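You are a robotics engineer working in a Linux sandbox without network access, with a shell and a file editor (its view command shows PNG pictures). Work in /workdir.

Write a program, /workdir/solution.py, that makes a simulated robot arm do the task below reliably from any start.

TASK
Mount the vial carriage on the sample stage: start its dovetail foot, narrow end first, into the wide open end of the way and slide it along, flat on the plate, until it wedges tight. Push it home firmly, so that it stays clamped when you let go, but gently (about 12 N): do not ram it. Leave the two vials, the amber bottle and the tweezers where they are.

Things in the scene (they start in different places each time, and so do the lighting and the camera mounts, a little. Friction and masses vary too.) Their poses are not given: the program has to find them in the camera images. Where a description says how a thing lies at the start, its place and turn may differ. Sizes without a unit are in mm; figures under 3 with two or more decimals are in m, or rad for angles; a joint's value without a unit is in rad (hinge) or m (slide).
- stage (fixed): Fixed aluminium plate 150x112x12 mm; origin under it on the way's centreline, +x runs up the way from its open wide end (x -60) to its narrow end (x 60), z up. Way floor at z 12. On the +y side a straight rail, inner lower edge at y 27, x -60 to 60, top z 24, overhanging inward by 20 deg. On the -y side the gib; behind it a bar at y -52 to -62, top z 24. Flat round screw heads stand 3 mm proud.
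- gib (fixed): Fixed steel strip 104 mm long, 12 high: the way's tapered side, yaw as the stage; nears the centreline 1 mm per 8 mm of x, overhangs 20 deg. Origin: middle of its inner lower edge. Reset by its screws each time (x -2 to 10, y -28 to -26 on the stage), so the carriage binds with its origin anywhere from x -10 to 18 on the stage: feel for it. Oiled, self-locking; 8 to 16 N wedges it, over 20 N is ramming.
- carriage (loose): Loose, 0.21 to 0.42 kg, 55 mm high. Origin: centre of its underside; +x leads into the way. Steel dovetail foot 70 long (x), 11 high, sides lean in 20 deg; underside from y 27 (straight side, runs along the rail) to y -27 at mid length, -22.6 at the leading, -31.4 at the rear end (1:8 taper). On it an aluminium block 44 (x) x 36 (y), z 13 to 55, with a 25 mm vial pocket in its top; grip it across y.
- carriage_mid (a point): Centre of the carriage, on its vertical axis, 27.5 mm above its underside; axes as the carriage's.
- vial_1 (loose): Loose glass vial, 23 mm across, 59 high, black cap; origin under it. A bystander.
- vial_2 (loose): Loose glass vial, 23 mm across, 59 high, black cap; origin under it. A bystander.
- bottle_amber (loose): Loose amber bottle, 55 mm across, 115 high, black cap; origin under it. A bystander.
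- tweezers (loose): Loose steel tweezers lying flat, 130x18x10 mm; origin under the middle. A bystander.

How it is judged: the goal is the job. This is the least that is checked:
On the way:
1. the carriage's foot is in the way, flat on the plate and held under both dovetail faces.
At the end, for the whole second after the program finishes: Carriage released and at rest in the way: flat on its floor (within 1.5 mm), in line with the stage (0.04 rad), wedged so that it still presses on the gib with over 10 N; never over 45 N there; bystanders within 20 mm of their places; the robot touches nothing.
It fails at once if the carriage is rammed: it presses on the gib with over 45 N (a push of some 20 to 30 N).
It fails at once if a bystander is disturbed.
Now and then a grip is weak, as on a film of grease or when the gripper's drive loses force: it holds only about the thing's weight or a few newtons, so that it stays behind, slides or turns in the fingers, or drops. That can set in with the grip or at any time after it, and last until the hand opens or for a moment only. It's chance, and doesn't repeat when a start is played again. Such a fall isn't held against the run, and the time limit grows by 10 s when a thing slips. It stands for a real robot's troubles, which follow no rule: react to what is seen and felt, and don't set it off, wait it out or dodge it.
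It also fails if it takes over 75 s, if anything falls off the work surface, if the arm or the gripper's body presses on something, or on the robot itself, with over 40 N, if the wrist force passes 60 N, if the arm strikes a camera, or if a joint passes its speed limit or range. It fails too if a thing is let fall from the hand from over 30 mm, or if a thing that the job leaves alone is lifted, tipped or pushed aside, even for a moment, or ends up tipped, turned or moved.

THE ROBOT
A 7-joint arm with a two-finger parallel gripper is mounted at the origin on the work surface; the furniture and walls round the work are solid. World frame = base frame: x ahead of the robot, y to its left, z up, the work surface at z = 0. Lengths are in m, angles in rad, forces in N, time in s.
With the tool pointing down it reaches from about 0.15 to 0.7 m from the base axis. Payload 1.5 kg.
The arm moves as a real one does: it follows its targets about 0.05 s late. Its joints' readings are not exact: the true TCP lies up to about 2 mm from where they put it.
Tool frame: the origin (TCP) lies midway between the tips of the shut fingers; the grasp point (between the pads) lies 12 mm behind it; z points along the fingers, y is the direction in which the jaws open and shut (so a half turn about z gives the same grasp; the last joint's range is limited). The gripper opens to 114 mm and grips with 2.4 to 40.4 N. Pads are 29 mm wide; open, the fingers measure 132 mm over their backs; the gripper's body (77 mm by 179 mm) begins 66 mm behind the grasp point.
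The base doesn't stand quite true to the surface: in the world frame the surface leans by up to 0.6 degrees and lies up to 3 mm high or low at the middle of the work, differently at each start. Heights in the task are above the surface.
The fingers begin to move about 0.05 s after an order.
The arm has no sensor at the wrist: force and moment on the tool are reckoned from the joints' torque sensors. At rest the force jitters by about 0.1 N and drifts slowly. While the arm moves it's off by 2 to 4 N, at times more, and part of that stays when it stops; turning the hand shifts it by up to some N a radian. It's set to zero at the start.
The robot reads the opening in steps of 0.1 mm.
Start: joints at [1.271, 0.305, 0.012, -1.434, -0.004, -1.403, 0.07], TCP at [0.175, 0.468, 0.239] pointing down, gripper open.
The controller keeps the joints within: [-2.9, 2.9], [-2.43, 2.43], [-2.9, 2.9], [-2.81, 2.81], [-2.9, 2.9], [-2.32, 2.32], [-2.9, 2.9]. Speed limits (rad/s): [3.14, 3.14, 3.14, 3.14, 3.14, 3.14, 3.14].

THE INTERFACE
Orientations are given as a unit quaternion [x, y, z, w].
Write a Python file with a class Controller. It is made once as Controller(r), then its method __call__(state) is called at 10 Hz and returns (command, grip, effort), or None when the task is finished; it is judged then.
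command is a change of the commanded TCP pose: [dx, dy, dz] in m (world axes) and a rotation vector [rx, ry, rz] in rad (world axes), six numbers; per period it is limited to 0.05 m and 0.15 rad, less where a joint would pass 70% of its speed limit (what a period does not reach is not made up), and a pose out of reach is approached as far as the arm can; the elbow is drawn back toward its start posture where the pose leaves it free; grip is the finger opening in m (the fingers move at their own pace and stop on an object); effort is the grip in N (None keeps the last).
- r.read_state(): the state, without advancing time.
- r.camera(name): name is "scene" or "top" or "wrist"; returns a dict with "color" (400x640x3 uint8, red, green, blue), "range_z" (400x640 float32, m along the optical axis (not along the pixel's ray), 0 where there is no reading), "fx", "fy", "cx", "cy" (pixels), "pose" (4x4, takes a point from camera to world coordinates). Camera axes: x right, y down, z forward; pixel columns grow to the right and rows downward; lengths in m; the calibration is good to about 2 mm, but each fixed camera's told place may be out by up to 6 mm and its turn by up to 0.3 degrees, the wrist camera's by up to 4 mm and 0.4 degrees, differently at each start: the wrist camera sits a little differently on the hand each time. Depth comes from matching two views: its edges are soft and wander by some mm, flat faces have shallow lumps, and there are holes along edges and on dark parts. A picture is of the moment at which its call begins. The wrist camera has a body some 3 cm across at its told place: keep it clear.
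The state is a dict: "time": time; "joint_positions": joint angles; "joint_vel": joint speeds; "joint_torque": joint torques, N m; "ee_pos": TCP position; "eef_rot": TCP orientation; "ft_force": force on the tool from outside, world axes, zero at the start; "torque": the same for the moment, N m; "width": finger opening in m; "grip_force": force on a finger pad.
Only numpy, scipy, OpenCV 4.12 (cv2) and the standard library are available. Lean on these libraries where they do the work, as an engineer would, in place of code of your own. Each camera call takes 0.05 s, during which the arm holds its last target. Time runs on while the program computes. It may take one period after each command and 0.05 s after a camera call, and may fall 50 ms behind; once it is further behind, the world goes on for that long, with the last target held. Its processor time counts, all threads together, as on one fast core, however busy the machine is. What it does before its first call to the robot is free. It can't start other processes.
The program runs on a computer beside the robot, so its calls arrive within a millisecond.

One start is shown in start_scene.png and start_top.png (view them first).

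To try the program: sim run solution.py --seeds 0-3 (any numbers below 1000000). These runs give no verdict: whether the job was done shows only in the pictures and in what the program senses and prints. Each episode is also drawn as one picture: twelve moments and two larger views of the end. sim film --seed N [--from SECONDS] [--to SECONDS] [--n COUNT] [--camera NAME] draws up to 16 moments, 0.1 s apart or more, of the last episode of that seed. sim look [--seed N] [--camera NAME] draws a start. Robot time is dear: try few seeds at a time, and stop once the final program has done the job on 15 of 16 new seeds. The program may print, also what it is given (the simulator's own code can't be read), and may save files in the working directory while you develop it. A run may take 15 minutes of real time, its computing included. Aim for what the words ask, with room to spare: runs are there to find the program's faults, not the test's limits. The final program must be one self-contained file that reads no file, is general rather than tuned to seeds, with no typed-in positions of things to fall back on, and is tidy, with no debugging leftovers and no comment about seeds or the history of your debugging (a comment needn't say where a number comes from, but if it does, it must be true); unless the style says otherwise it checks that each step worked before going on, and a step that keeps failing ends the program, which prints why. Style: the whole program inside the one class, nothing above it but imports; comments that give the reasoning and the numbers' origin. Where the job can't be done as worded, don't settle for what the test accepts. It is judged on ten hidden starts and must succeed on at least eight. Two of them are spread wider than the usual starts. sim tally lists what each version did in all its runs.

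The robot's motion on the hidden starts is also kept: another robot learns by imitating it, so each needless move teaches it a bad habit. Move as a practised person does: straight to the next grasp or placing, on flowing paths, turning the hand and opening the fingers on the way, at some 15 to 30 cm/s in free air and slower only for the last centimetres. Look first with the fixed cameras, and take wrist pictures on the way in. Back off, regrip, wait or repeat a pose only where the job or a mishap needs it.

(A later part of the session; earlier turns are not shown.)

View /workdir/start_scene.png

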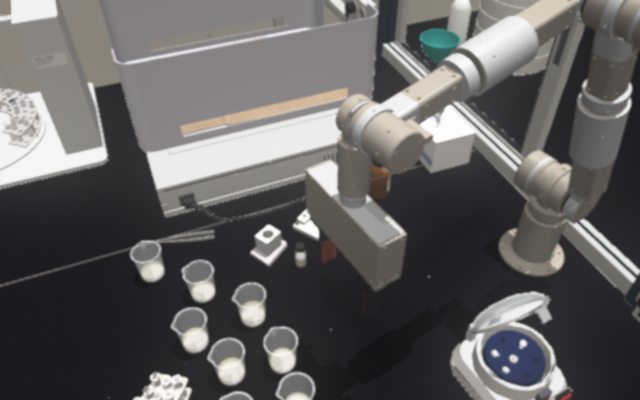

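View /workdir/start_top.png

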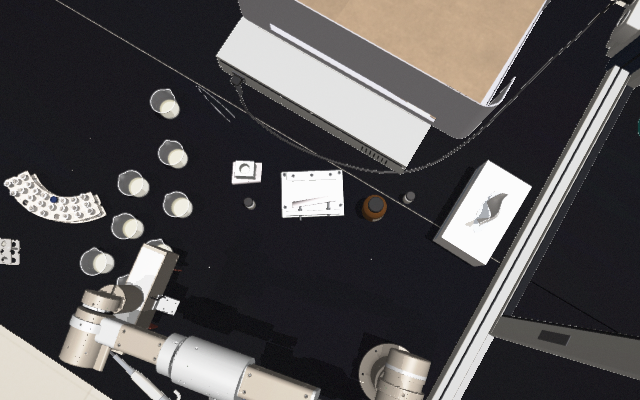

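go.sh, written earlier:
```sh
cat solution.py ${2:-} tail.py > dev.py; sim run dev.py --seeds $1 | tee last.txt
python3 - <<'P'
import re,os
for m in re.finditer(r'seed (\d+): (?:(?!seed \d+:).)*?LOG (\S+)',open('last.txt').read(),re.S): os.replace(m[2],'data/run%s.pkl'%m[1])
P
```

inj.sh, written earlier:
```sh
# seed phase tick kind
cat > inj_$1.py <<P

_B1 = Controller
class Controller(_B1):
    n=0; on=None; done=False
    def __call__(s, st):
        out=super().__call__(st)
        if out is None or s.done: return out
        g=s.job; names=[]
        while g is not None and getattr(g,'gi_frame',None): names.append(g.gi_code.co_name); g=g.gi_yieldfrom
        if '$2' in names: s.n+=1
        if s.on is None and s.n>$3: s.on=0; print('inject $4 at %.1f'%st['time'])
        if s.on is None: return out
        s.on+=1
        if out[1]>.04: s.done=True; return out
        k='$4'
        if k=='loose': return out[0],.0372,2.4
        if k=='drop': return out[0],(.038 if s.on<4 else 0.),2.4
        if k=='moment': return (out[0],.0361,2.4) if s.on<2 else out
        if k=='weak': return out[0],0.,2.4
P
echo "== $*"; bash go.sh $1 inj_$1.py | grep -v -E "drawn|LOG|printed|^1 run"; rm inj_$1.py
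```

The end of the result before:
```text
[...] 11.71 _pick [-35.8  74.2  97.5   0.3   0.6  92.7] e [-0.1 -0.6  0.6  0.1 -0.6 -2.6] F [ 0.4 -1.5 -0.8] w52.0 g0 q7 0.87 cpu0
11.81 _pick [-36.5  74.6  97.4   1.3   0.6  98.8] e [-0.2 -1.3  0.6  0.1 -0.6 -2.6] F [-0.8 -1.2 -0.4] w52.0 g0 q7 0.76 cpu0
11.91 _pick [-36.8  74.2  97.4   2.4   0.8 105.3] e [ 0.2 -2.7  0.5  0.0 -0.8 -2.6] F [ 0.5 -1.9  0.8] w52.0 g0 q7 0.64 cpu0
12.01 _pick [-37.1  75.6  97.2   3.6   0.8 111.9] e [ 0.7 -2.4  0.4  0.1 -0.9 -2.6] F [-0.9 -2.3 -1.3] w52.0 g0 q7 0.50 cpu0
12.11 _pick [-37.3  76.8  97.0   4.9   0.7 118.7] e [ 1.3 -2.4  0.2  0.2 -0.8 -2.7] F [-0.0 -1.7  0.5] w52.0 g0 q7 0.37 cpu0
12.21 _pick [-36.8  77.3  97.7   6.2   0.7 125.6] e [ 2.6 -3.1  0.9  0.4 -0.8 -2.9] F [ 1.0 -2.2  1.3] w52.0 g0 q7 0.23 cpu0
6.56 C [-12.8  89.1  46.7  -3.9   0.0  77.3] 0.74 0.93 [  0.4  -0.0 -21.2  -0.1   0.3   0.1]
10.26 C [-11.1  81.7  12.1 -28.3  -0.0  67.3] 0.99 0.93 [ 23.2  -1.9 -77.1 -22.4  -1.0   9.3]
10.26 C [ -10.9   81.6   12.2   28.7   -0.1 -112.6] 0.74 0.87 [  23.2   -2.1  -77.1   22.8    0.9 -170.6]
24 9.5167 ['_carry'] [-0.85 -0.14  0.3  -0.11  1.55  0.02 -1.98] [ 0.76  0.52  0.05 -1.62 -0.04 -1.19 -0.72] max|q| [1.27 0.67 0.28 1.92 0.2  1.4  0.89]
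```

```bash
cd /workdir && wc -l solution.py && sed -n 1,450p solution.py
```

```bash
cd /workdir && sed -n 451,900p solution.py
```

```bash
cd /workdir && cat go.sh inj.sh edit.py; ls; sim tally | tail -40
```

```text
910 solution.py
import cv2
import numpy as np
from scipy import ndimage
from scipy.spatial.transform import Rotation


class Controller:
    """Mounts the vial carriage in the stage's dovetail way.

    The top camera finds everything roughly; wrist pictures taken on the way refine it by
    fitting the known shapes. The job is one generator that yields a command per period.

    Poses are 4x4 matrices or 6-vectors (x, y, z, roll, pitch, yaw). The "hand" frame is the
    tool frame turned over about x, so that its z points up like the carriage's.
    """

    class Mishap(Exception):
        """A step did not work; the job goes on from what is seen then."""

    class Stop(Exception):
        """The job cannot go on."""

    DT = 0.1
    SPEED = 0.30        # peak speed in free air
    TURN_RATE = 1.3     # peak rad/s; a command is limited to 1.5
    WRIST_RANGE = 2.5   # last joint, 0.4 rad inside its limit as the forecast is rough
    ATTEMPTS = 6

    BLOCK_WIDTH = 0.036
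    OPENING = 0.052     # 8 mm to spare a side, while the fingers' backs stay near the foot
    GRIP_FORCE = 35.0   # nearly all there is: the block is solid metal
    GRIP_HEIGHT = 0.022  # fingertips over the underside: 7 mm above the rail's screw heads

    # From the task's description; places are in the stage's frame.
    FLOOR = 0.012
    RAIL_Y = 0.027
    LIP_HEIGHT = 0.012
    LEAN = np.radians(20)
    FIRST_BIND, LAST_BIND = -0.010, 0.018
    PUSH = 12.0
    VIAL_RADIUS, VIAL_HEIGHT = 0.0115, 0.059

    TOUCH = 0.0365      # TCP to the block's middle when pushing: half the block and half a finger
    PRESS = 6.0         # on the floor; after a carry 2 to 4 N of it is the carriage's weight

    # Spreads of a fit's prior (x, y, z, roll, pitch, yaw).
    ON_TABLE = (0.02, 0.02, 0.005, 0.005, 0.005, 1.0)
    ANYHOW = (0.02, 0.02, 0.02, 0.2, 0.2, 0.5)
    NEARBY = (0.01, 0.01, 0.01, 0.01, 0.01, 0.05)
    IN_HAND = (0.01, 0.001, 0.01, 0.005, 0.15, 0.01)

    # Boxes (x0, x1, y0, y1, underside) checked against obstacles: the carriage in its own
    # frame, and the gripper's body, with the bracket on its back, in the hand's.
    FOOT_BOX = (-0.035, 0.035, -0.0314, 0.027, 0.0)
    BODY_BOX = (-0.080, 0.040, -0.090, 0.090, 0.078)

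    def __init__(self, r):
        self.robot = r
        self.flip = self._pose(turn=(np.pi, 0, 0))
        box = self._box
        # Sizes in mm are the task's. Measured in wrist pictures: the plate's span in y, its
        # eased top edge, the bar's length and the backs of rail and gib. The gib is drawn
        # in the middle of its range.
        self.stage_model = self._model([
            box(-75, 75, -65, 47, 0, 0)[:4] + box(-74.4, 74.4, -64.5, 46.6, 12, 12)[4:],
            box(-60, 60, 27, 43, 12, 12)[:4] + box(-60, 60, 22.6, 43, 24, 24)[4:],
            box(-65, 65, -62, -52, 12, 24),
            [(-48, -42, 12), (56, -29, 12), (56, -20.5, 12), (-48, -33.5, 12),
             (-48, -42, 24), (56, -29, 24), (56, -16.1, 24), (-48, -29.1, 24)]], 0.005)
        self.carriage_model = self._model([
            [(-35, -31.4, 0), (35, -22.6, 0), (35, 27, 0), (-35, 27, 0),
             (-35, -27.4, 11), (35, -18.6, 11), (35, 23, 11), (-35, 23, 11)],
            box(-22, 22, -18, 18, 11, 55)], 0.003)
        faces = self.carriage_model["faces"]
        in_pocket = (faces[:, 2] > 0.054) & (np.hypot(faces[:, 0], faces[:, 1]) < 0.0155)
        self.carriage_model["faces"] = faces[~in_pocket]
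        self.held = None       # the carriage's pose in the hand frame, while it is gripped
        self.mount = None      # the wrist camera's pose in the hand frame
        self.caps = np.empty((0, 2))  # every sighting of a vial's cap, on the stage
        self.forces = []
        self.opening = self.OPENING
        self.job = self._job()

    def __call__(self, state):
        self.state = state
        self.hand = self._pose(state["ee_pos"], Rotation.from_quat(state["eef_rot"]).as_rotvec()) @ self.flip
        self.forces.append(np.array(state["ft_force"]))
        if self.held is not None:
            self.carriage = self.hand @ self.held
        return next(self.job, None)

    # ------------------------------------------------------------------ the job

    def _job(self):
        self.target = self.previous = self.hand
        for attempt in range(self.ATTEMPTS):
            try:
                if attempt == 0:
                    self._survey()
                else:
                    yield from self._recover(may_keep_hold=attempt == 1)
                # With its middle past x -35 mm there is room on the plate to push from behind.
                if not self._is_in_way(beyond=-0.035):
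                    if self.held is None:
                        yield from self._pick()
                    if not self._is_in_way():
                        # The gib can begin at x -54 mm, which the nose reaches from x -89 mm.
                        # Pictures on the way may yet show the vial nearer.
                        hook = self._rearmost() > -0.093
                        yield from self._carry(hook)
                        yield from self._land(hook or self._rearmost() > -0.090)
                    yield from self._slide_in()
                yield from self._get_behind()
                yield from self._push_home()
                yield from self._leave()
                return
            except self.Mishap as why:
                print(f"{self.state['time']:.1f} s: {why}")
            except self.Stop as why:
                print(f"Stopped: {why}")
                return
        print(f"Stopped: the carriage is not mounted after {self.ATTEMPTS} attempts")

    def _pick(self):
        """Reach over the carriage and down round its block in one sweep, and grip."""
        # Resting on the plate's edge or a rail it leans by 15 degrees or so.
        if self.carriage[2, 2] < np.cos(np.radians(28)):
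            raise self.Stop("the carriage has toppled")
        grasp = self._choose_grasp()

        def goal():
            return self.carriage @ grasp

        # After a slip the open fingers may still straddle the block. If not, they come from
        # 75 mm above the grasp, where their tips are clear of block, vials and beakers.
        offset = np.abs(self._vector(np.linalg.inv(goal()) @ self.target))
        straddling = (offset < [0.025, 0.006, 0.05, 0.15, 0.5, 0.15]).all()
        above = 0.075 * self.carriage[:3, 2]
        too_low = (goal()[:3, 3] + above - self.target[:3, 3])[2]
        if not straddling and too_low > 0.01:
            yield from self._rise(too_low)
        start, end = self._vector(self.target), self._reachable(goal())
        if straddling:
            yield from self._follow(self._strokes(start, [(end, 0, self._duration(start, end) + 0.3)]))
        else:
            hover = end + np.r_[above, 0, 0, 0]
            reach = self._duration(start, hover)

            def look(i):
                # A picture halts the arm for a moment, so it waits until the reach has slowed.
                if i == round((reach - 0.3) / self.DT) and not self._look_at_carriage(self._wrist_picture()):
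                    raise self.Mishap("the carriage is not where it was expected")

            yield from self._follow(self._strokes(start, [(hover, 0, reach), (end, reach - 0.3, 1.0)]), goal, look)
        self.free_force = np.mean(self.forces[-3:], axis=0)
        self.opening = 0.0
        for _ in range(10):
            width = self.state["width"]
            yield self._command(self.target)
            if abs(self.state["width"] - width) < 0.005 and self.state["grip_force"] > 1:
                break
        self.held = np.linalg.inv(self.hand) @ self.carriage
        self._feel_grip()
        self.held = self._see_grip(self._wrist_picture())

    def _choose_grasp(self):
        """The hand's pose on the carriage: of the two ways round, the one that turns least.

        The last joint's range and room for the gripper's body come first; for that room the
        grip may move up the block.
        """
        options = []
        for turn in (0, np.pi):
            for height in self.GRIP_HEIGHT + np.array([0, 0.006, 0.012]):
                grasp = self._pose((0, 0, height), (0, 0, turn))
                places = [self.carriage, self.stage @ self._pose((-0.1, 0, self.FLOOR)),
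                          self.stage @ self._pose((self.LAST_BIND, 0, self.FLOOR))]
                poses = np.array([self._reachable(place @ grasp) for place in places])
                strain = max(abs(self._wrist_angle(pose)) for pose in poses) - self.WRIST_RANGE
                crowding = 0.008 - self._clearance(poses, self.BODY_BOX).min()
                turning = np.abs(np.diff(np.r_[self._vector(self.target)[5], poses[:, 5]])).sum()
                cost = turning + 10 * height + 100 * max(strain, 0) + 1000 * max(crowding, 0)
                options.append((cost, grasp))
        return min(options, key=lambda option: option[0])[1]

    def _rearmost(self):
        """The least x at which the carriage can come down with its tail 3.5 mm clear of the vials."""
        keep_off, back = self.VIAL_RADIUS + 0.0035, -1.0
        for x, y, _ in self.vials:
            aside = max(y - self.RAIL_Y, -0.039 - y, 0)  # the tail spans y -39 to 27 mm at most
            if x < -0.085 and aside < keep_off:
                back = max(back, x + np.sqrt(keep_off ** 2 - aside ** 2) + 0.035)
        return back

    def _entry(self, hook):
        """Carriage poses on the stage, from hovering above the way's mouth to lying in it.

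        Normally the nose comes down 5 mm short of the rail. A vial in the run-in leaves no room
        for the tail there. The foot then comes down as far back as the vial allows, and to hook
        is to roll it so that its straight edge goes under the rail's lip before the other edge
        passes the gib's. At 12 degrees the one edge is near the floor while the other is still
        above the gib, and the foot needs 2.5 mm less width between the lips.
        """
        back = self._rearmost()
        # Where the width between the lips allows, the vial gets 3 mm more.
        x = np.clip(back + 0.003, -0.100, max(back, -0.078 if hook else -0.093))
        roll = np.radians(12) * hook
        lip = self.RAIL_Y - self.LIP_HEIGHT * np.tan(self.LEAN)

        def by_edge(x, y, z, roll):
            return self._pose((x, y, self.FLOOR + z), (-roll, 0, 0)) @ self._pose((0, -self.RAIL_Y, 0))

        def tucked(z, roll):
            return by_edge(x, lip + (self.LIP_HEIGHT - z) * np.tan(self.LEAN - roll), z, roll)

        outside = lip - 0.0025
        poses = [by_edge(max(x - 0.008, back + 0.008), outside, 0.026, roll), by_edge(x, outside, 0.011, roll)]
        if hook:
            poses += [tucked(0.0035, roll), tucked(0.0015, 0.8 * roll), tucked(0.001, 0.5 * roll)]
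        return poses + [self._in_way(x, 0.0005)]

    def _in_way(self, x, z=0.0):
        """Flat in the way at x, midway between the rail and the nearest the gib can be."""
        return self._pose((x, min(x - self.FIRST_BIND, 0) / 16, self.FLOOR + z))

    def _hand_for(self, on_stage):
        return self.stage @ on_stage @ np.linalg.inv(self.held)

    def _on_stage(self, pose):
        return self._vector(np.linalg.inv(self.stage) @ pose)

    def _is_in_way(self, beyond=-0.103):
        """Whether the foot lies in the way, at least its nose. Let go there, its tail may have sunk."""
        x, y, z, roll, pitch, yaw = self._on_stage(self.carriage)
        return (beyond < x < 0.035 and abs(y) < 0.012 and z < self.FLOOR + 0.004
                and abs(roll) < 0.12 and abs(pitch) < 0.3 and abs(yaw) < 0.25)

    def _carry(self, hook):
        """Take the carriage to the way's mouth, low and round obstacles so a drop does no harm."""
        def goal():
            return self._hand_for(self._entry(hook)[0])

        start, end = self._vector(self.target), self._reachable(goal())
        across = np.array([start[1] - end[1], end[0] - start[0], 0, 0, 0, 0])
        across /= np.linalg.norm(across) + 1e-9

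        def room(path):
            carried = self._vector(self._matrix(path) @ self.held)
            return np.minimum(self._clearance(carried, self.FOOT_BOX), self._clearance(path, self.BODY_BOX))

        # The hand sways by up to 8 mm (measured), so 10 mm of room is asked for, or nearly what
        # the two ends have. Of the paths that give it, the lowest and straightest is taken.
        wanted = np.minimum(room(np.array([start, end])).min(0), 0.012) - 0.002
        options = []
        for extra in (0, 0.036, 0.060):  # above the rails, the vials, the beakers
            rise = np.array([0, 0, max(end[2] + extra - start[2], 0.015), 0, 0, 0])
            over = end + [0, 0, extra, 0, 0, 0]
            lift = self._duration(start, start + rise) + 0.1
            for bow in (0, -0.025, 0.025, -0.05, 0.05, -0.08, 0.08):
                travel = self._duration(start + rise, over, bow)
                strokes = [(start + rise, 0, lift), (over, 0.6 * lift, travel)]
                if extra:
                    strokes.append((end, 0.6 * lift + travel - 0.2, 0.6))
                path = self._strokes(start, strokes)
                done = self._ease((self.DT * np.arange(1, len(path) + 1) - 0.6 * lift) / travel)
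                path += np.outer(4 * bow * done * (1 - done), across)
                options.append((abs(bow) + 3 * extra + 100 * max((wanted - room(path)).max(), 0), path))
        path = min(options, key=lambda option: option[0])[1]
        yield from self._follow(path, goal, lambda i: self._watch_grip(look=i % 3 == 2))
        self._watch_grip(look=True)

    def _land(self, hook):
        """Lower the foot onto the way's floor."""
        self.free_force = np.mean(self.forces[-4:], axis=0)
        knots = [self._vector(self.target)] + [self._reachable(self._hand_for(pose)) for pose in self._entry(hook)[1:]]
        # A turn counts by how far it moves the foot's far edge, 50 mm off.
        lengths = np.linalg.norm(np.diff(knots, axis=0) * [1, 1, 1, 0.05, 0.05, 0.05], axis=1)
        along = np.r_[0, np.cumsum(lengths)]
        count = int(along[-1] / 0.022 / self.DT) + 1
        # 22 mm/s on average and slowest at the end, where the foot is among the steel.
        for i, s in enumerate(along[-1] * self._ease((np.arange(1, count + 1) / count) ** 0.75)):
            self._watch_grip(look=i % 4 == 3)
            load = (self.forces[-1] - self.free_force)[2]
            if load > 15:  # far more than the carriage's weight: it has met something
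                break
            point = np.array([np.interp(s, along, values) for values in np.transpose(knots)])
            yield self._command(self._matrix(point), free=load < 4)
        if not self._is_in_way():
            raise self.Mishap("the foot did not come down onto the way's floor")

    def _slide_in(self):
        """Slide the foot along the floor to just short of where it can bind, and let go."""
        x, y, _, roll, pitch, _ = self._on_stage(self.target @ self.held)
        if max(abs(roll), abs(pitch)) > 0.04:
            # A tail that has sunk is raised before the foot is moved along.
            start, level = self._vector(self.target), self._reachable(self._hand_for(self._in_way(x, 0.0005)))
            path = self._strokes(start, [(level, 0, 0.8)])
            yield from self._follow(path, look=lambda i: self._watch_grip(look=i % 3 == 2))
            y = self._in_way(x)[1, 3]
        aside, height = y - self._in_way(x)[1, 3], 0.0
        end = self.FIRST_BIND - 0.008
        count = int(1.5 * (end - x) / 0.09 / self.DT) + 2  # 9 cm/s at the most
        for i, x in enumerate(x + (end - x) * self._ease(np.arange(1, count + 1) / count)):
            self._watch_grip(look=(count - i) % 4 == 2, refine=False)
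            along, _, up = (self.forces[-1] - self.free_force) @ self.stage[:3, :3]
            if along < -11:
                raise self.Mishap("the foot has caught on something short of the wedge")
            # The foot is pressed down only once its middle nears the plate, which begins at x -75 mm.
            if up > self.PRESS or x > -0.080:
                height = self._yield_height(height, up - self.PRESS)
            aside *= 0.6
            if i == count - 1:
                self.opening = self.OPENING
            yield self._command(self._hand_for(self._pose((0, aside, 0)) @ self._in_way(x, height)))
        yield from self._open()

    def _yield_height(self, height, excess):
        """Next offset in height, given the excess force upward. The arm takes about 5 N a mm that way."""
        return np.clip(height + 0.00008 * excess, -0.003, 0.003)

    def _get_behind(self):
        """Bring the shut fingertips behind the block.

        The last push is not made in the grip: the pads would hold the foot a few tenths of a
        degree aslant, and wedged like that it settles and comes loose when let go. Pushed from
        behind it seats itself. The hand leans back so that the tips touch, low on the block.
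        """
        x, y = self._on_stage(self.carriage)[:2]
        way_round = 0 if self.hand[:3, 0] @ self.stage[:3, 0] > 0 else np.pi
        end = self._reachable(self.stage @ self._pose((x - self.TOUCH - 0.006, y / 2, self.FLOOR + self.GRIP_HEIGHT),
                                                      (0, -np.radians(5), 0)) @ self._pose(turn=(0, 0, way_round)))
        start = self._vector(self.target)
        if start[2] - end[2] < 0.035:
            path = self._strokes(start, [(end, 0, self._duration(start, end) + 0.1)])
        else:
            hover = np.r_[end[:2], start[2], end[3:]]
            across = self._duration(start, hover)
            path = self._strokes(start, [(hover, 0, across), (end, across - 0.1, self._duration(hover, end) + 0.2)])

        def shut_when_clear(_):
            if self._on_stage(self.target)[0] < x - self.TOUCH + 0.003:
                self.opening = 0.006

        yield from self._follow(path, look=shut_when_clear)
        for _ in range(10):
            if self.state["width"] < 0.030:
                return
            yield self._command(self.target)
        yield from self._open()
        raise self.Mishap("the fingers did not shut behind the block")

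    def _push_home(self):
        """Push the carriage up the way until the wedge takes the full push."""
        start, along, up = self.target, self.stage[:3, 0], self.stage[:3, 2]
        travel, height, track = 0.0, 0.0, []
        for i in range(80):
            at = self._on_stage(self.hand)[0] + self.TOUCH
            track.append((at, -self.forces[-1] @ along, self.forces[-1] @ up))
            # The force reading's offset depends on the motion, so the wedge's share is taken
            # against the last stretch of moving forward freely.
            free = [sample for sample in track[1:] if at - 0.020 < sample[0] < at - 0.001] or track[:2]
            _, push, lift = np.array(track[-1]) - np.median(free, axis=0)
            # That stretch had about 1 N of floor friction in it already.
            if push > self.PUSH - 1 and at - track[max(i - 2, 0)][0] < 0.001:
                break
            # The arm lags by 2 mm and gives 0.9 to 1.3 mm per N along the way (measured), so
            # stopping at 19 mm keeps the push under 20 N even if the reading is wrong.
            if travel - (at - track[0][0]) > 0.019:
                break
            if at > self.LAST_BIND + 0.008:
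                raise self.Mishap("the wedge does not resist where it should")
            # At 25 mm/s the push grows by some 2.5 N a period; going on by half the missing
            # force in mm closes in without overshoot.
            travel += np.clip(0.0005 * (self.PUSH - push), -0.001, 0.025 * self.DT)
            # Friction at the tips must bear down on the block, never lift it.
            if push > 4:
                height = self._yield_height(height, lift - 3)
            yield self._command(self._pose(travel * along + height * up) @ start)
        else:
            raise self.Mishap("the push did not build up")
        self.carriage = self.stage @ self._pose((at, 0, self.FLOOR))
        if at < self.FIRST_BIND - 0.006:
            raise self.Mishap("the carriage has stuck short of the wedge")
        print(f"Wedged at x {1000 * at:.1f} mm with {push:.1f} N")

    def _leave(self):
        """Ease off, rise clear, and see that the carriage has stayed seated."""
        wedged = self._on_stage(self.carriage)[0]
        yield from self._withdraw()
        if not self._look_at_carriage(self._wrist_picture()):
            raise self.Mishap("the carriage is not where it was left")
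        x, y, z, roll, pitch, yaw = self._on_stage(self.carriage)
        # The limits are what the picture can tell on metal against metal.
        if (abs(x - wedged) > 0.005 or abs(y) > 0.003 or abs(z - self.FLOOR) > 0.002
                or max(abs(roll), abs(pitch), abs(yaw)) > 0.04):
            raise self.Mishap("the carriage has not stayed seated")

    def _withdraw(self):
        """From pushing: back off the block and sweep up, opening the fingers to see past them."""
        start = self._vector(self.target)
        clear = self._reachable(self.hand) - np.r_[0.008 * self.stage[:3, 0], 0, 0, 0]
        path = self._strokes(start, [(clear, 0, 0.5), (clear + [0, 0, 0.065, 0, 0, 0], 0.35, 0.7)])
        for i, point in enumerate(path):
            if i == 4:
                self.opening = self.OPENING
            yield self._command(self._matrix(point))

    def _relax(self):
        """Take the spring out of the arm by bringing its target to where the hand is."""
        for point in self._strokes(self._vector(self.target), [(self._reachable(self.hand), 0, 0.2)]):
            yield self._command(self._matrix(point))

    def _open(self):
        self.opening, self.held = self.OPENING, None
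        for _ in range(10):
            yield self._command(self.target)
            if self.state["width"] > self.BLOCK_WIDTH + 0.008:
                return
        raise self.Stop("the fingers do not open")

    def _rise(self, distance):
        """Draw the hand back along its fingers."""
        start = self._vector(self.target)
        end = start + np.r_[distance * self.target[:3, 2], 0, 0, 0]
        yield from self._follow(self._strokes(start, [(end, 0, self._duration(start, end))]))

    def _recover(self, may_keep_hold):
        """After a mishap: go on if the grip has caught again, else let go and find the carriage."""
        if self.held is not None:
            yield from self._relax()
            try:
                # Held against the last sighting, this shows whether it is still slipping.
                self._watch_grip(look=True)
                steady = True
            except self.Mishap:
                steady = False
            self.carriage = self.hand @ self.held
            corners = self._apply(np.linalg.inv(self.stage) @ self.carriage, self.carriage_model["edges"][:, :3])
            drop = corners[:, 2].min()
            # Higher than the rails it can only be hanging in the fingers.
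            if steady and may_keep_hold and drop > 0.026 and self.held[2, 3] > -0.04 and self.held[2, 2] > 0.95:
                return
            if not self._is_in_way():
                yield from self._set_down(drop)
            yield from self._open()
        elif self.opening < self.BLOCK_WIDTH:
            yield from self._withdraw()
        else:
            yield from self._relax()
        picture = self._wrist_picture()
```

```text
        if not self._look_at_carriage(picture, self.ANYHOW):
            yield from self._rise(max(0.14 - self.hand[2, 3], 0.02))
            picture = self._wrist_picture()
            self.carriage = self._find_carriage(picture, *self._heights(picture), leaning=True)

    def _set_down(self, drop):
        """Lower the hand by drop at most, until the carriage or a finger meets something."""
        if abs(self.state["width"] - self.BLOCK_WIDTH) > 0.003:
            return
        free = np.mean(self.forces[-2:], axis=0)[2]
        # The fingertips stay above the table, as a weak grip slides down the block unfelt.
        lowest = self.stage[2, 3] + self.GRIP_HEIGHT
        for _ in range(int(min(drop, self.hand[2, 3] - lowest) / 0.002)):
            if self.forces[-1][2] - free > 6:
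                break
            yield self._command(self._pose((0, 0, -0.002)) @ self.target)

    # ------------------------------------------------------------------ motion

    def _command(self, pose, free=False):
        """The command that takes the hand's target to pose.

        In free air a share of the hand's error against where it should be (half a period behind)
        is added, which makes up for sag, joint friction and what a period did not reach.
        """
        if free:
            expected = self._step(self.target, self.previous) / 2
            error = 0.15 * (self._step(self.target, self.hand) - expected)
        else:
            error = 0.0
        step = self._step(self.target, pose)
        step /= max(1, np.linalg.norm(step[:3]) / 0.035, np.linalg.norm(step[3:]) / 0.14)
        self.previous = self.target
        self.target = self._pose(self.previous[:3, 3] + step[:3], step[3:])
        self.target[:3, :3] = self.target[:3, :3] @ self.previous[:3, :3]
        return step - error, self.opening, self.GRIP_FORCE

    def _follow(self, path, goal=None, look=None):
        """Run along path, easing it over toward goal() as pictures move the goal."""
        shift, free = np.zeros(6), self.forces[-1]
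        for i, point in enumerate(path):
            # Twice what the reading's error and the carriage's weight come to.
            if np.linalg.norm(self.forces[-1] - free) > 16:
                raise self.Mishap("the hand has run into something")
            if look:
                look(i)
            if goal:
                wanted = self._vector(goal()) - path[-1]
                wanted[3:] = self._wrap(wanted[3:])
                shift += (wanted - shift) * max(0.35, 1 / (len(path) - i))
            yield self._command(self._matrix(point + shift), free=True)

    def _strokes(self, start, strokes):
        """A path of overlapping smooth strokes, each (goal, starting time, duration)."""
        total = max(begin + duration for _, begin, duration in strokes)
        times = self.DT * np.arange(1, np.ceil(total / self.DT - 1e-6) + 1)
        path = np.tile(start, (len(times), 1))
        for goal, begin, duration in strokes:
            path += np.outer(self._ease((times - begin) / duration), goal - start)
            start = goal
        return path

    def _duration(self, start, end, bow=0.0):
        """Time for a stroke, whose peak speed is 1.5 times its mean; short ones go slower."""
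        change = end - start
        distance = np.hypot(np.linalg.norm(change[:3]), 2.3 * bow)  # about a bowed path's length
        turn = max(np.linalg.norm(change[3:]), abs(self._wrist_angle(end) - self._wrist_angle(start)))
        return max(1.5 * distance / self.SPEED, 2.4 * np.sqrt(distance), 1.5 * turn / self.TURN_RATE, 0.3)

    def _wrist_angle(self, pose):
        """Forecast of the last joint: with the hand down it is bearing less yaw, plus a constant."""
        now = self._vector(self.hand)
        swing = self._wrap(np.arctan2(pose[1], pose[0]) - np.arctan2(now[1], now[0]))
        turn = pose[5] - self._vector(self.target)[5] + self._wrap(self._vector(self.target)[5] - now[5])
        return self.state["joint_positions"][6] + swing - turn

    def _reachable(self, pose):
        """pose as a vector, its yaw counted the way round that the last joint can go."""
        vector = self._vector(pose)
        vector[5] += 2 * np.pi * np.round(self._wrist_angle(vector) / (2 * np.pi))
        return vector

    def _clearance(self, poses, box):
        """Room between box, at each of poses, and each obstacle: beside it or above it."""
        stage_tops = self.stage_model["faces"][self.stage_model["faces"][:, 5] > 0.9, :3]
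        posts = self._apply(self.stage, np.vstack([self.clutter, stage_tops + [0, 0, 0.003],
                                                   self.vials + [0, 0, self.VIAL_HEIGHT]]))
        radius = np.full(len(posts), 0.004)
        radius[len(posts) - len(self.vials):] = self.VIAL_RADIUS
        dx, dy, dz = (posts[None] - poses[:, None, :3]).transpose(2, 0, 1)
        cos, sin = np.cos(poses[:, 5:]), np.sin(poses[:, 5:])
        x, y = cos * dx + sin * dy, cos * dy - sin * dx
        beside = np.hypot(x - np.clip(x, *box[:2]), y - np.clip(y, *box[2:4])) - radius
        return np.maximum(beside, box[4] - dz)

    # ------------------------------------------------------------------ seeing

    def _picture(self, name):
        picture = dict(self.robot.camera(name))
        depth = picture["range_z"]
        picture["grey"] = cv2.cvtColor(picture["color"], cv2.COLOR_RGB2GRAY).astype(np.float32)
        # The nearest reading round each pixel shows where something hides the shape sought.
        picture["near"] = cv2.erode(np.where(depth > 0, depth, np.float32(9)), np.ones((7, 7)))
        picture["filled"] = np.where(depth > 0, depth, cv2.dilate(depth, np.ones((7, 7))))
        picture["focal"] = np.array([picture["fx"], picture["fy"]])
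        picture["centre"] = np.array([picture["cx"], picture["cy"]])
        return picture

    def _wrist_picture(self):
        picture = self._picture("wrist")
        if self.mount is None:
            self._calibrate(picture)
        picture["hand"] = picture["pose"] @ np.linalg.inv(self.told_mount)
        picture["pose"] = picture["hand"] @ self.mount
        return picture

    def _calibrate(self, picture):
        """Find how the camera really sits on the hand from the red finger pads in its view."""
        self.told_mount = np.linalg.inv(self.hand) @ picture["pose"]
        colour = picture["color"].astype(np.float32)
        picture = dict(picture, grey=np.clip(3 * (colour[..., 0] - 1.3 * colour[..., 1]), 0, 255),
                       near=np.full_like(picture["near"], 9))
        # The pads' red part in mm, measured in wrist pictures.
        half = 500 * self.state["width"]
        pads = self._model([self._box(-13.5, 13.5, y, y + 2.7, 2, 49.5) for y in (half, -half - 2.7)], 0.003)
        seen, outline, _ = self._fit(picture, pads, self.hand, (0.01,) * 3 + (0.002,) * 3,
                                     (0.008, 0.004, 0.002, 0.001, 0.001))
        if outline < 0.6:
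            raise self.Stop("the wrist camera does not show the finger pads")
        self.mount = np.linalg.inv(seen) @ picture["pose"]

    def _survey(self):
        """Find stage, carriage, vials and whatever else stands up, before the arm moves.

        Vials and clutter are kept in the stage's frame, so that the top camera's error drops
        out of them as the wrist camera corrects the stage.
        """
        wrist = self._wrist_picture()
        picture = self._picture("top")
        points, height, table = self._heights(picture)
        bright = picture["grey"] > np.median(picture["grey"][height != 0]) + 60
        fits = []
        for centre, size, angle, _ in self._blobs(bright & (height < 0.035), points, height, 5):
            if 0.13 < max(size) < 0.22 and 0.09 < min(size) < 0.18:
                for quarter in range(4):
                    # The plate's middle lies 9 mm off the way's centreline.
                    guess = self._pose(table(centre), (0, 0, angle + quarter * np.pi / 2)) @ self._pose((0, 0.009, 0))
                    fits.append(self._fit(picture, self.stage_model, guess, self.ON_TABLE, (0.012, 0.006, 0.004)))
        try:
            # The plate's outline is the same both ways round; the rails' heights decide.
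            self.stage = self._best(fits, "stage", by_outline=0.4)
            try:
                self.carriage = self._find_carriage(picture, points, height, table)
            except self.Mishap:
                # What the hand hides from above lies in the wrist camera's view.
                self.carriage = self._find_carriage(wrist, *self._heights(wrist))
        except self.Mishap as why:
            raise self.Stop(why)

        # Depth from this far blurs a vial to a small bump, lower than it is.
        vials = [table(centre) for centre, size, _, top in self._blobs(height > 0.03, points, height, 3)
                 if max(size) < 0.04 and 0.04 < top < 0.075 and np.linalg.norm(centre - self.carriage[:2, 3]) > 0.035]
        standing = ndimage.binary_opening(height > 0.022, np.ones((2, 2))) & (height < 0.2)
        clutter = points[standing] + [0, 0, 0.008]
        keep = np.linalg.norm((clutter - (self.stage + self.carriage)[:3, 3] / 2)[:, :2], axis=1) < 0.28
        for place, radius in [(self.carriage[:3, 3], 0.05)] + [(vial, 0.022) for vial in vials]:
            keep &= np.linalg.norm((clutter - place)[:, :2], axis=1) > radius
        to_stage = np.linalg.inv(self.stage)
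        clutter = self._apply(to_stage, clutter[keep])
        clutter = clutter[(np.abs(clutter[:, :2] + [0, 0.009]) > [0.082, 0.063]).any(1)]
        # The highest point of each 8 mm cell stands for it.
        clutter = clutter[np.argsort(-clutter[:, 2])]
        self.clutter = clutter[np.unique(np.round(clutter[:, :2] / 0.008) @ [1000, 1], return_index=True)[1]]
        self.vials = self._apply(to_stage, np.reshape(vials, (-1, 3)))
        self._look_at_carriage(wrist)

    def _find_carriage(self, picture, points, height, table, leaning=False):
        """Try the carriage in every turn, and after a fall every lean, under each block-sized top."""
        leans = [(0, 0, 0)] + [(0.3, 0, 0), (-0.3, 0, 0), (0, 0.3, 0), (0, -0.3, 0)] * leaning
        fits = []
        # The cut lies under the pocket's floor and over the rails.
        for centre, size, angle, top in self._blobs((height > 0.029) & (height < 0.1), points, height, 3):
            near = not leaning or np.linalg.norm(centre - self.carriage[:2, 3]) < 0.12
            if near and 0.025 < min(size) and max(size) < 0.085 and top < 0.095:
                for lean in leans:
                    crown = self._pose(table(centre) + [0, 0, max(top - 0.004, 0.055) if leaning else 0.055], lean)
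                    for eighth in range(8):
                        guess = crown @ self._pose((0, 0, -0.055), (0, 0, angle + eighth * np.pi / 4))
                        # A short fall does not turn it end for end.
                        if not leaning or guess[:3, 0] @ self.carriage[:3, 0] > 0.2:
                            fits.append(self._fit_carriage(picture, guess, self.ANYHOW if leaning else self.ON_TABLE,
                                                           (0.012, 0.008, 0.005, 0.003)))
        # From afar depth blurs a thing this small, so its outline counts for more.
        return self._best(fits, "carriage", by_outline=0.5 if leaning else 0.75)

    def _fit_carriage(self, picture, pose, freedom, reaches):
        return self._fit(picture, self.carriage_model, pose, freedom, reaches, (self.stage_model, self.stage))

    def _best(self, fits, name, by_outline):
        scores = [by_outline * outline + (1 - by_outline) * surface for _, outline, surface in fits]
        if max(scores, default=0) < 0.7:
            raise self.Mishap(f"the {name} is not to be seen")
        return fits[np.argmax(scores)][0]

    def _look_at_carriage(self, picture, freedom=NEARBY):
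        """Refine the carriage's pose from a wrist picture; False if it is not seen there."""
        self._update_surroundings(picture)
        reaches = (0.02, 0.014, 0.008, 0.004, 0.003, 0.002)
        pose, outline, surface = self._fit_carriage(picture, self.carriage, freedom, reaches)
        if outline < 0.55 or surface < 0.7:
            return False
        self.carriage = pose
        # Only the foot's taper tells nose from tail, and the top camera sees that barely.
        turned = self._fit_carriage(picture, pose @ self._pose(turn=(0, 0, np.pi)), freedom, reaches[-3:])
        if turned[1] > max(outline + 0.12, 0.85) and not self._is_in_way():
            self.carriage = turned[0]
            raise self.Mishap("the carriage lies the other way round")
        return True

    def _watch_grip(self, look, refine=True):
        """Check the grip by feel and, if look, by a picture that may also refine the surroundings."""
        self._feel_grip()
        if look:
            picture = self._wrist_picture()
            held = self._see_grip(picture)
            slip = self._step(self.held, held)
            # The fit repeats within about 1 mm and 1 degree.
            if np.linalg.norm(slip[:3]) > 0.003 or np.linalg.norm(slip[3:]) > 0.05:
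                self.held = held
                raise self.Mishap("the carriage has slipped in the fingers")
            if refine:
                self._update_surroundings(picture)

    def _feel_grip(self):
        if abs(self.state["width"] - self.BLOCK_WIDTH) > 0.003:
            raise self.Mishap("the block is not between the fingers")

    def _see_grip(self, picture):
        """The carriage's pose in the hand, as the picture shows it."""
        for reaches in ((0.006, 0.003, 0.002), (0.03, 0.02, 0.012, 0.006, 0.003, 0.002)):
            pose, _, surface = self._fit_carriage(picture, picture["hand"] @ self.held, self.IN_HAND, reaches)
            if surface > 0.7:
                return np.linalg.inv(picture["hand"]) @ pose
        raise self.Mishap("the carriage is not in its place in the fingers")

    def _update_surroundings(self, picture):
        """Refine stage and vials from a wrist picture, as far as it shows them."""
        carriage = self.carriage if self.held is None else picture["hand"] @ self.held
        pose, outline, surface = self._fit(picture, self.stage_model, self.stage, (0.005,) * 3 + (0.003, 0.003, 0.01),
                                           (0.018, 0.009, 0.004, 0.002), (self.carriage_model, carriage))
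        if outline > 0.7 and surface > 0.55:
            self.stage = pose
        points = self._apply(np.linalg.inv(self.stage), self._points(picture))
        height = np.where(picture["range_z"] > 0, points[..., 2], 0)
        others = self._apply(np.linalg.inv(self.stage), np.array([carriage[:3, 3], picture["hand"][:3, 3]]))
        for centre, size, _, top in self._blobs(height > self.VIAL_HEIGHT - 0.005, points, height, 3):
            # Only a whole cap standing free counts: one partly hidden joins up with what hides it.
            if (0.016 < min(size) and max(size) < 0.026 and top < self.VIAL_HEIGHT + 0.007
                    and np.linalg.norm(others[:, :2] - centre, axis=1).min() > 0.04):
                self.caps = np.vstack([self.caps, centre])
                same = self.caps[np.linalg.norm(self.caps - centre, axis=1) < 0.015]
                apart = np.linalg.norm(self.vials[:, :2] - centre, axis=1) > 0.022
                self.vials = np.vstack([self.vials[apart], np.r_[np.median(same, axis=0), 0]])

    def _points(self, picture, stride=1):
        depth = picture["range_z"][::stride, ::stride]
        rows, columns = stride * np.indices(depth.shape)
        return self._apply(picture["pose"], np.stack([(columns - picture["cx"]) / picture["fx"] * depth,
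                                                      (rows - picture["cy"]) / picture["fy"] * depth, depth], -1))

    def _heights(self, picture):
        """World points, their height over the table (0 if unknown), and the table's point at (x, y)."""
        points = self._points(picture)
        known = (picture["range_z"] > 0) & (np.hypot(points[..., 0], points[..., 1]) < 0.75)
        low = points[known & (np.abs(points[..., 2]) < 0.02)][::7]
        for _ in range(3):
            terms = np.c_[low[:, :2], np.ones(len(low))]
            plane = np.linalg.lstsq(terms, low[:, 2], rcond=None)[0]
            misfit = np.abs(terms @ plane - low[:, 2])
            low = low[misfit < 3 * np.median(misfit)]
        height = np.where(known, points[..., 2] - points[..., :2] @ plane[:2] - plane[2], 0)
        return points, height, lambda xy: np.r_[xy, plane @ np.r_[xy, 1]]

    @staticmethod
    def _blobs(mask, points, height, thinnest):
        """Centre, size, angle and height of each patch of mask, gaps filled and thin lines left out."""
        mask = mask.astype(np.uint8)
        for operation in (cv2.MORPH_CLOSE, cv2.MORPH_OPEN):
            mask = cv2.morphologyEx(mask, operation, np.ones((thinnest, thinnest)))
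        labels, _ = ndimage.label(mask)
        for label, window in enumerate(ndimage.find_objects(labels), 1):
            inside = (labels[window] == label) & (height[window] != 0)
            if inside.sum() > 10:
                centre, size, angle = cv2.minAreaRect(points[window][inside][:, :2].astype(np.float32))
                yield centre, size, np.radians(angle), height[window][inside].max()

    def _fit(self, picture, model, pose, freedom, reaches, other=None):
        """Fit model to a picture by robust Gauss-Newton steps, starting from pose.

        Its outline is matched to bright-to-dark edges, which are sharp, and its faces to the
        depth. freedom is the prior's spread in each of the six directions, reaches how far each
        round searches, other a (model, pose) that may hide it or lie behind it. Returns the pose
        and the shares of outline and of surface that agree.
        """
        focal, centre = picture["focal"], picture["centre"]
        placed = np.linalg.inv(picture["pose"]) @ pose
        if placed[2, 3] < 0.1:
            return pose, 0.0, 0.0
        prior, moved = 1 / np.square(freedom), np.zeros(6)

        def project(points):
            points = self._apply(placed, points)
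            pixels = points[:, :2] / points[:, 2:] * focal + centre
            hit = np.full(len(points), np.inf)
            if other:
                camera = np.linalg.inv(other[1]) @ picture["pose"]
                hit = self._cast(other[0], camera[:3, 3], points @ camera[:3, :3].T)
            visible = (self._sample(picture["near"], pixels, 0) > points[:, 2] - 0.025) & (hit > 0.98)
            return points, pixels, visible, np.isfinite(hit)

        for reach in reaches:
            turn = placed[:3, :3]
            eye = -placed[:3, 3] @ turn
            pixel_size = placed[2, 3] / focal[0]

            # An edge is outline where sight passes well beyond it on just one side.
            edges = model["edges"]
            points, pixels, visible, on_metal = project(edges[:, :3])
            normals = np.cross(points, edges[:, 3:] @ turn.T)
            normals /= np.linalg.norm(normals[:, :2], axis=1, keepdims=True) + 1e-12
            beside = np.array([self._cast(model, eye, np.c_[(pixels + side * normals[:, :2] - centre) / focal,
                                                            np.ones(len(edges))] @ turn) for side in (0.3, -0.3)])
            ahead, behind = beside > points[:, 2] + 0.025
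            normals[behind] *= -1
            on_metal |= np.isfinite(beside.max(0))
            # With metal behind it the outline is taken from depth instead of brightness; only
            # the carriage's block stands out enough for that, and only from close by.
            use = visible & (ahead != behind) & (~on_metal | (edges[:, 2] > 0.035) & (points[:, 2] < 0.35))
            edges, points, pixels, normals, on_metal = (a[use] for a in (edges, points, pixels, normals, on_metal))
            span = np.ceil(reach / pixel_size) + 2
            steps = np.arange(-span, span + 0.1, 0.5)
            lines = pixels[:, None] + steps[:, None] * normals[:, None, :2]
            grey = self._sample(picture["grey"], lines, 1)
            beyond = self._sample(picture["filled"], lines[on_metal], 1) - points[on_metal, 2:]
            grey[on_metal] = 200 * np.clip(1 - beyond / 0.025, 0, 1)
            drop = np.nan_to_num(np.maximum(grey[:, :-2] - grey[:, 2:], 0))
            steps = steps[1:-1]
            # Relative contrast prefers the drop to the dark table over shading on the metal.
            contrast = np.nan_to_num(drop / (grey[:, :-2] + grey[:, 2:] + 60))
            contrast *= (np.abs(steps) <= span - 1.5) * (1 - 0.4 * np.abs(steps) / span)
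            drop *= np.abs(steps - steps[contrast.argmax(1)][:, None]) <= 1.5
            edge_error = drop @ steps / (drop.sum(1) + 1e-9) * points[:, 2] / focal[0]
            found = contrast.max(1) > 0.1

            faces = model["faces"]
            sight = faces[:, :3] - eye
            facing = -(sight * faces[:, 3:]).sum(1) > 0.3 * np.linalg.norm(sight, axis=1)
            faces = faces[facing & (self._cast(model, eye, sight) > 0.999)]
            points, pixels, visible, _ = project(faces[:, :3])
            depth = self._sample(picture["range_z"], pixels, 0)
            use = visible & (depth > 0)
            faces, points, depth = faces[use], points[use], depth[use]
            face_error = (points @ turn * faces[:, 3:]).sum(1) * (depth / points[:, 2] - 1)

            directions = np.vstack([normals @ turn, faces[:, 3:]])
            jacobian = np.c_[directions, np.cross(np.vstack([edges[:, :3], faces[:, :3]]), directions)]
            error = np.r_[edge_error, face_error]
            # Colour edges are good to half a pixel, depth edges wander, and stereo noise grows
            # with the square of the range.
            noise = np.r_[np.where(on_metal, 0.0015, pixel_size / 2), np.full(len(faces), 0.0006 + 0.0015 * placed[2, 3] ** 2)]
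            valid = np.r_[found, np.ones(len(faces))]
            step = np.zeros(6)
            for scale in (reach / 2, reach / 4, reach / 4):
                weight = valid / (noise * (1 + ((error - jacobian @ step) / np.maximum(scale, 1.5 * noise)) ** 2)) ** 2
                step = np.linalg.solve(jacobian.T @ (jacobian * weight[:, None]) + np.diag(prior),
                                       jacobian.T @ (weight * error) - prior * moved)
            moved += step
            placed = placed @ self._pose(step[:3], step[3:])
        agree = valid * np.exp(-((error - jacobian @ step) / noise) ** 2 / 8)
        # Too few points in view count as disagreeing.
        return (picture["pose"] @ placed, agree[:len(edges)].sum() / max(len(edges), 30),
                agree[len(edges):].sum() / max(len(faces), 12))

    @staticmethod
    def _sample(image, pixels, order):
        return ndimage.map_coordinates(image, [pixels[..., 1], pixels[..., 0]], order=order, cval=np.nan)

    # ------------------------------------------------------------------ geometry

    @staticmethod
    def _box(x0, x1, y0, y1, z0, z1):
        return [(x, y, z) for z in (z0, z1) for x, y in ((x0, y0), (x1, y0), (x1, y1), (x0, y1))]

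    @staticmethod
    def _model(prisms, spacing):
        """Planes, edge points (with direction) and face points (with normal) of convex prisms in mm."""
        planes, edges, faces = [], [], []
        sides = [(i, (i + 1) % 4, (i + 1) % 4 + 4, i + 4) for i in range(4)]
        for corners in np.array(prisms, float) / 1000:
            for a, b, c, d in corners[[(0, 3, 2, 1), (4, 5, 6, 7)] + sides]:
                normal = np.cross(c - a, d - b)
                normal /= np.linalg.norm(normal)
                planes.append(np.r_[normal, normal @ a])
                # Face points keep 4 mm from the edges, where depth is soft.
                grid = [np.linspace(0.004, side - 0.004, int(side / spacing / 2)) / side if side > 0.0125 else [0.5]
                        for side in (np.linalg.norm(b - a), np.linalg.norm(d - a))]
                faces += [np.r_[(1 - t) * (a + s * (b - a)) + t * (d + s * (c - d)), normal]
                          for s in grid[0] for t in grid[1]]
            for a, b, c, d in corners[sides]:
                for p, q in ((a, b), (d, c), (a, d)):
                    length = np.linalg.norm(q - p)
                    count = max(1, int(length / spacing))
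                    edges += [np.r_[p + (i + 0.5) / count * (q - p), (q - p) / length] for i in range(count)]
        return {"planes": np.reshape(planes, (-1, 6, 4)), "edges": np.array(edges), "faces": np.array(faces)}

    @staticmethod
    def _cast(model, origin, rays):
        """How far along each ray the model is first hit; inf for a miss."""
        normals, offsets = model["planes"][..., :3], model["planes"][..., 3]
        along = normals @ rays.T
        hit = (offsets - normals @ origin)[..., None] / np.where(along == 0, 1e-12, along)
        enter = np.where(along < 0, hit, -np.inf).max(1)
        leave = np.where(along >= 0, hit, np.inf).min(1)
        return np.where(enter < leave, enter, np.inf).min(0)

    @staticmethod
    def _pose(place=(0, 0, 0), turn=(0, 0, 0)):
        pose = np.eye(4)
        pose[:3, :3] = cv2.Rodrigues(np.array(turn, float))[0]
        pose[:3, 3] = place
        return pose

    @staticmethod
    def _vector(pose):
        return np.concatenate([pose[..., :3, 3], Rotation.from_matrix(pose[..., :3, :3]).as_euler("xyz")], -1)

    @staticmethod
    def _matrix(vector):
        pose = np.tile(np.eye(4), vector.shape[:-1] + (1, 1))
        pose[..., :3, :3] = Rotation.from_euler("xyz", vector[..., 3:]).as_matrix()
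        pose[..., :3, 3] = vector[..., :3]
        return pose

    @staticmethod
    def _step(a, b):
        """Translation and rotation vector, in world axes, from pose a to pose b."""
        return np.r_[b[:3, 3] - a[:3, 3], Rotation.from_matrix(b[:3, :3] @ a[:3, :3].T).as_rotvec()]

    @staticmethod
    def _apply(pose, points):
```

```text
cat solution.py ${2:-} tail.py > dev.py; sim run dev.py --seeds $1 | tee last.txt
python3 - <<'P'
import re,os
for m in re.finditer(r'seed (\d+): (?:(?!seed \d+:).)*?LOG (\S+)',open('last.txt').read(),re.S): os.replace(m[2],'data/run%s.pkl'%m[1])
P
# seed phase tick kind
cat > inj_$1.py <<P

_B1 = Controller
class Controller(_B1):
    n=0; on=None; done=False
    def __call__(s, st):
        out=super().__call__(st)
        if out is None or s.done: return out
        g=s.job; names=[]
        while g is not None and getattr(g,'gi_frame',None): names.append(g.gi_code.co_name); g=g.gi_yieldfrom
        if '$2' in names: s.n+=1
        if s.on is None and s.n>$3: s.on=0; print('inject $4 at %.1f'%st['time'])
        if s.on is None: return out
        s.on+=1
        if out[1]>.04: s.done=True; return out
        k='$4'
        if k=='loose': return out[0],.0372,2.4
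        if k=='drop': return out[0],(.038 if s.on<4 else 0.),2.4
        if k=='moment': return (out[0],.0361,2.4) if s.on<2 else out
        if k=='weak': return out[0],0.,2.4
P
echo "== $*"; bash go.sh $1 inj_$1.py | grep -v -E "drawn|LOG|printed|^1 run"; rm inj_$1.py
import re
s=open('solution.py').read()
def sub(name,new):
    global s
    m=re.search(r'    def %s\(.*?(?=\n    (?:def |@staticmethod|# -----))'%name,s,re.S)
    assert m,name
    s=s[:m.start()]+new.strip('\n')+'\n'+s[m.end():]
def rep(a,b):
    global s
    assert s.count(a)==1,(a,s.count(a))
    s=s.replace(a,b)
def save(): open('solution.py','w').write(s)
a.png
b.png
data
defl.py
dev.py
dev_g.py
e1.py
e2.py
e3.py
e4.py
e5.py
e6.py
e7.py
edit.py
feas.py
go.sh
inj.sh
keys.txt
last.txt
ld.py
lib.py
off.py
pics
probe.py
probe2.py
pull.py
show.py
solution.py
spd.py
start_scene.png
start_top.png
tail.py
v.py
v_grip.py
vis.py
vis2.py
versions 1-7: 50 runs
version 8, dev.py: 3 runs, on seeds 1-3; peak wrist force 67 N, highest fall 0 mm, largest shift of a thing to be left alone 0 mm
version 9, dev.py: 1 runs, on seeds 3; peak wrist force 22 N, highest fall 0 mm, largest shift of a thing to be left alone 0 mm
version 10, dev.py: 2 runs, on seeds 0,28; peak wrist force 12 N, highest fall 0 mm, largest shift of a thing to be left alone 1 mm
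version 11, dev.py: 1 runs, on seeds 4; peak wrist force 11 N, highest fall 0 mm, largest shift of a thing to be left alone 0 mm
version 12, dev.py: 1 runs, on seeds 5; peak wrist force 11 N, highest fall 19 mm, largest shift of a thing to be left alone 0 mm
version 13, dev.py: 1 runs, on seeds 6; peak wrist force 11 N, highest fall 7 mm, largest shift of a thing to be left alone 0 mm
version 14, dev.py: 1 runs, on seeds 7; peak wrist force 13 N, highest fall 0 mm, largest shift of a thing to be left alone 0 mm
version 15, dev.py: 1 runs, on seeds 8; peak wrist force 13 N, highest fall 0 mm, largest shift of a thing to be left alone 0 mm
version 16, dev.py: 4 runs, on seeds 8,24,32-33; peak wrist force 12 N, highest fall 0 mm, largest shift of a thing to be left alone 0 mm
version 17, dev.py: 1 runs, on seeds 28; peak wrist force 16 N, highest fall 4 mm, largest shift of a thing to be left alone 0 mm
version 18, dev.py: 1 runs, on seeds 24; peak wrist force 13 N, highest fall 0 mm, largest shift of a thing to be left alone 9 mm
version 19, dev.py: 1 runs, on seeds 10; peak wrist force 12 N, highest fall 0 mm, largest shift of a thing to be left alone 0 mm
The program as it stands hasn't run.
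```

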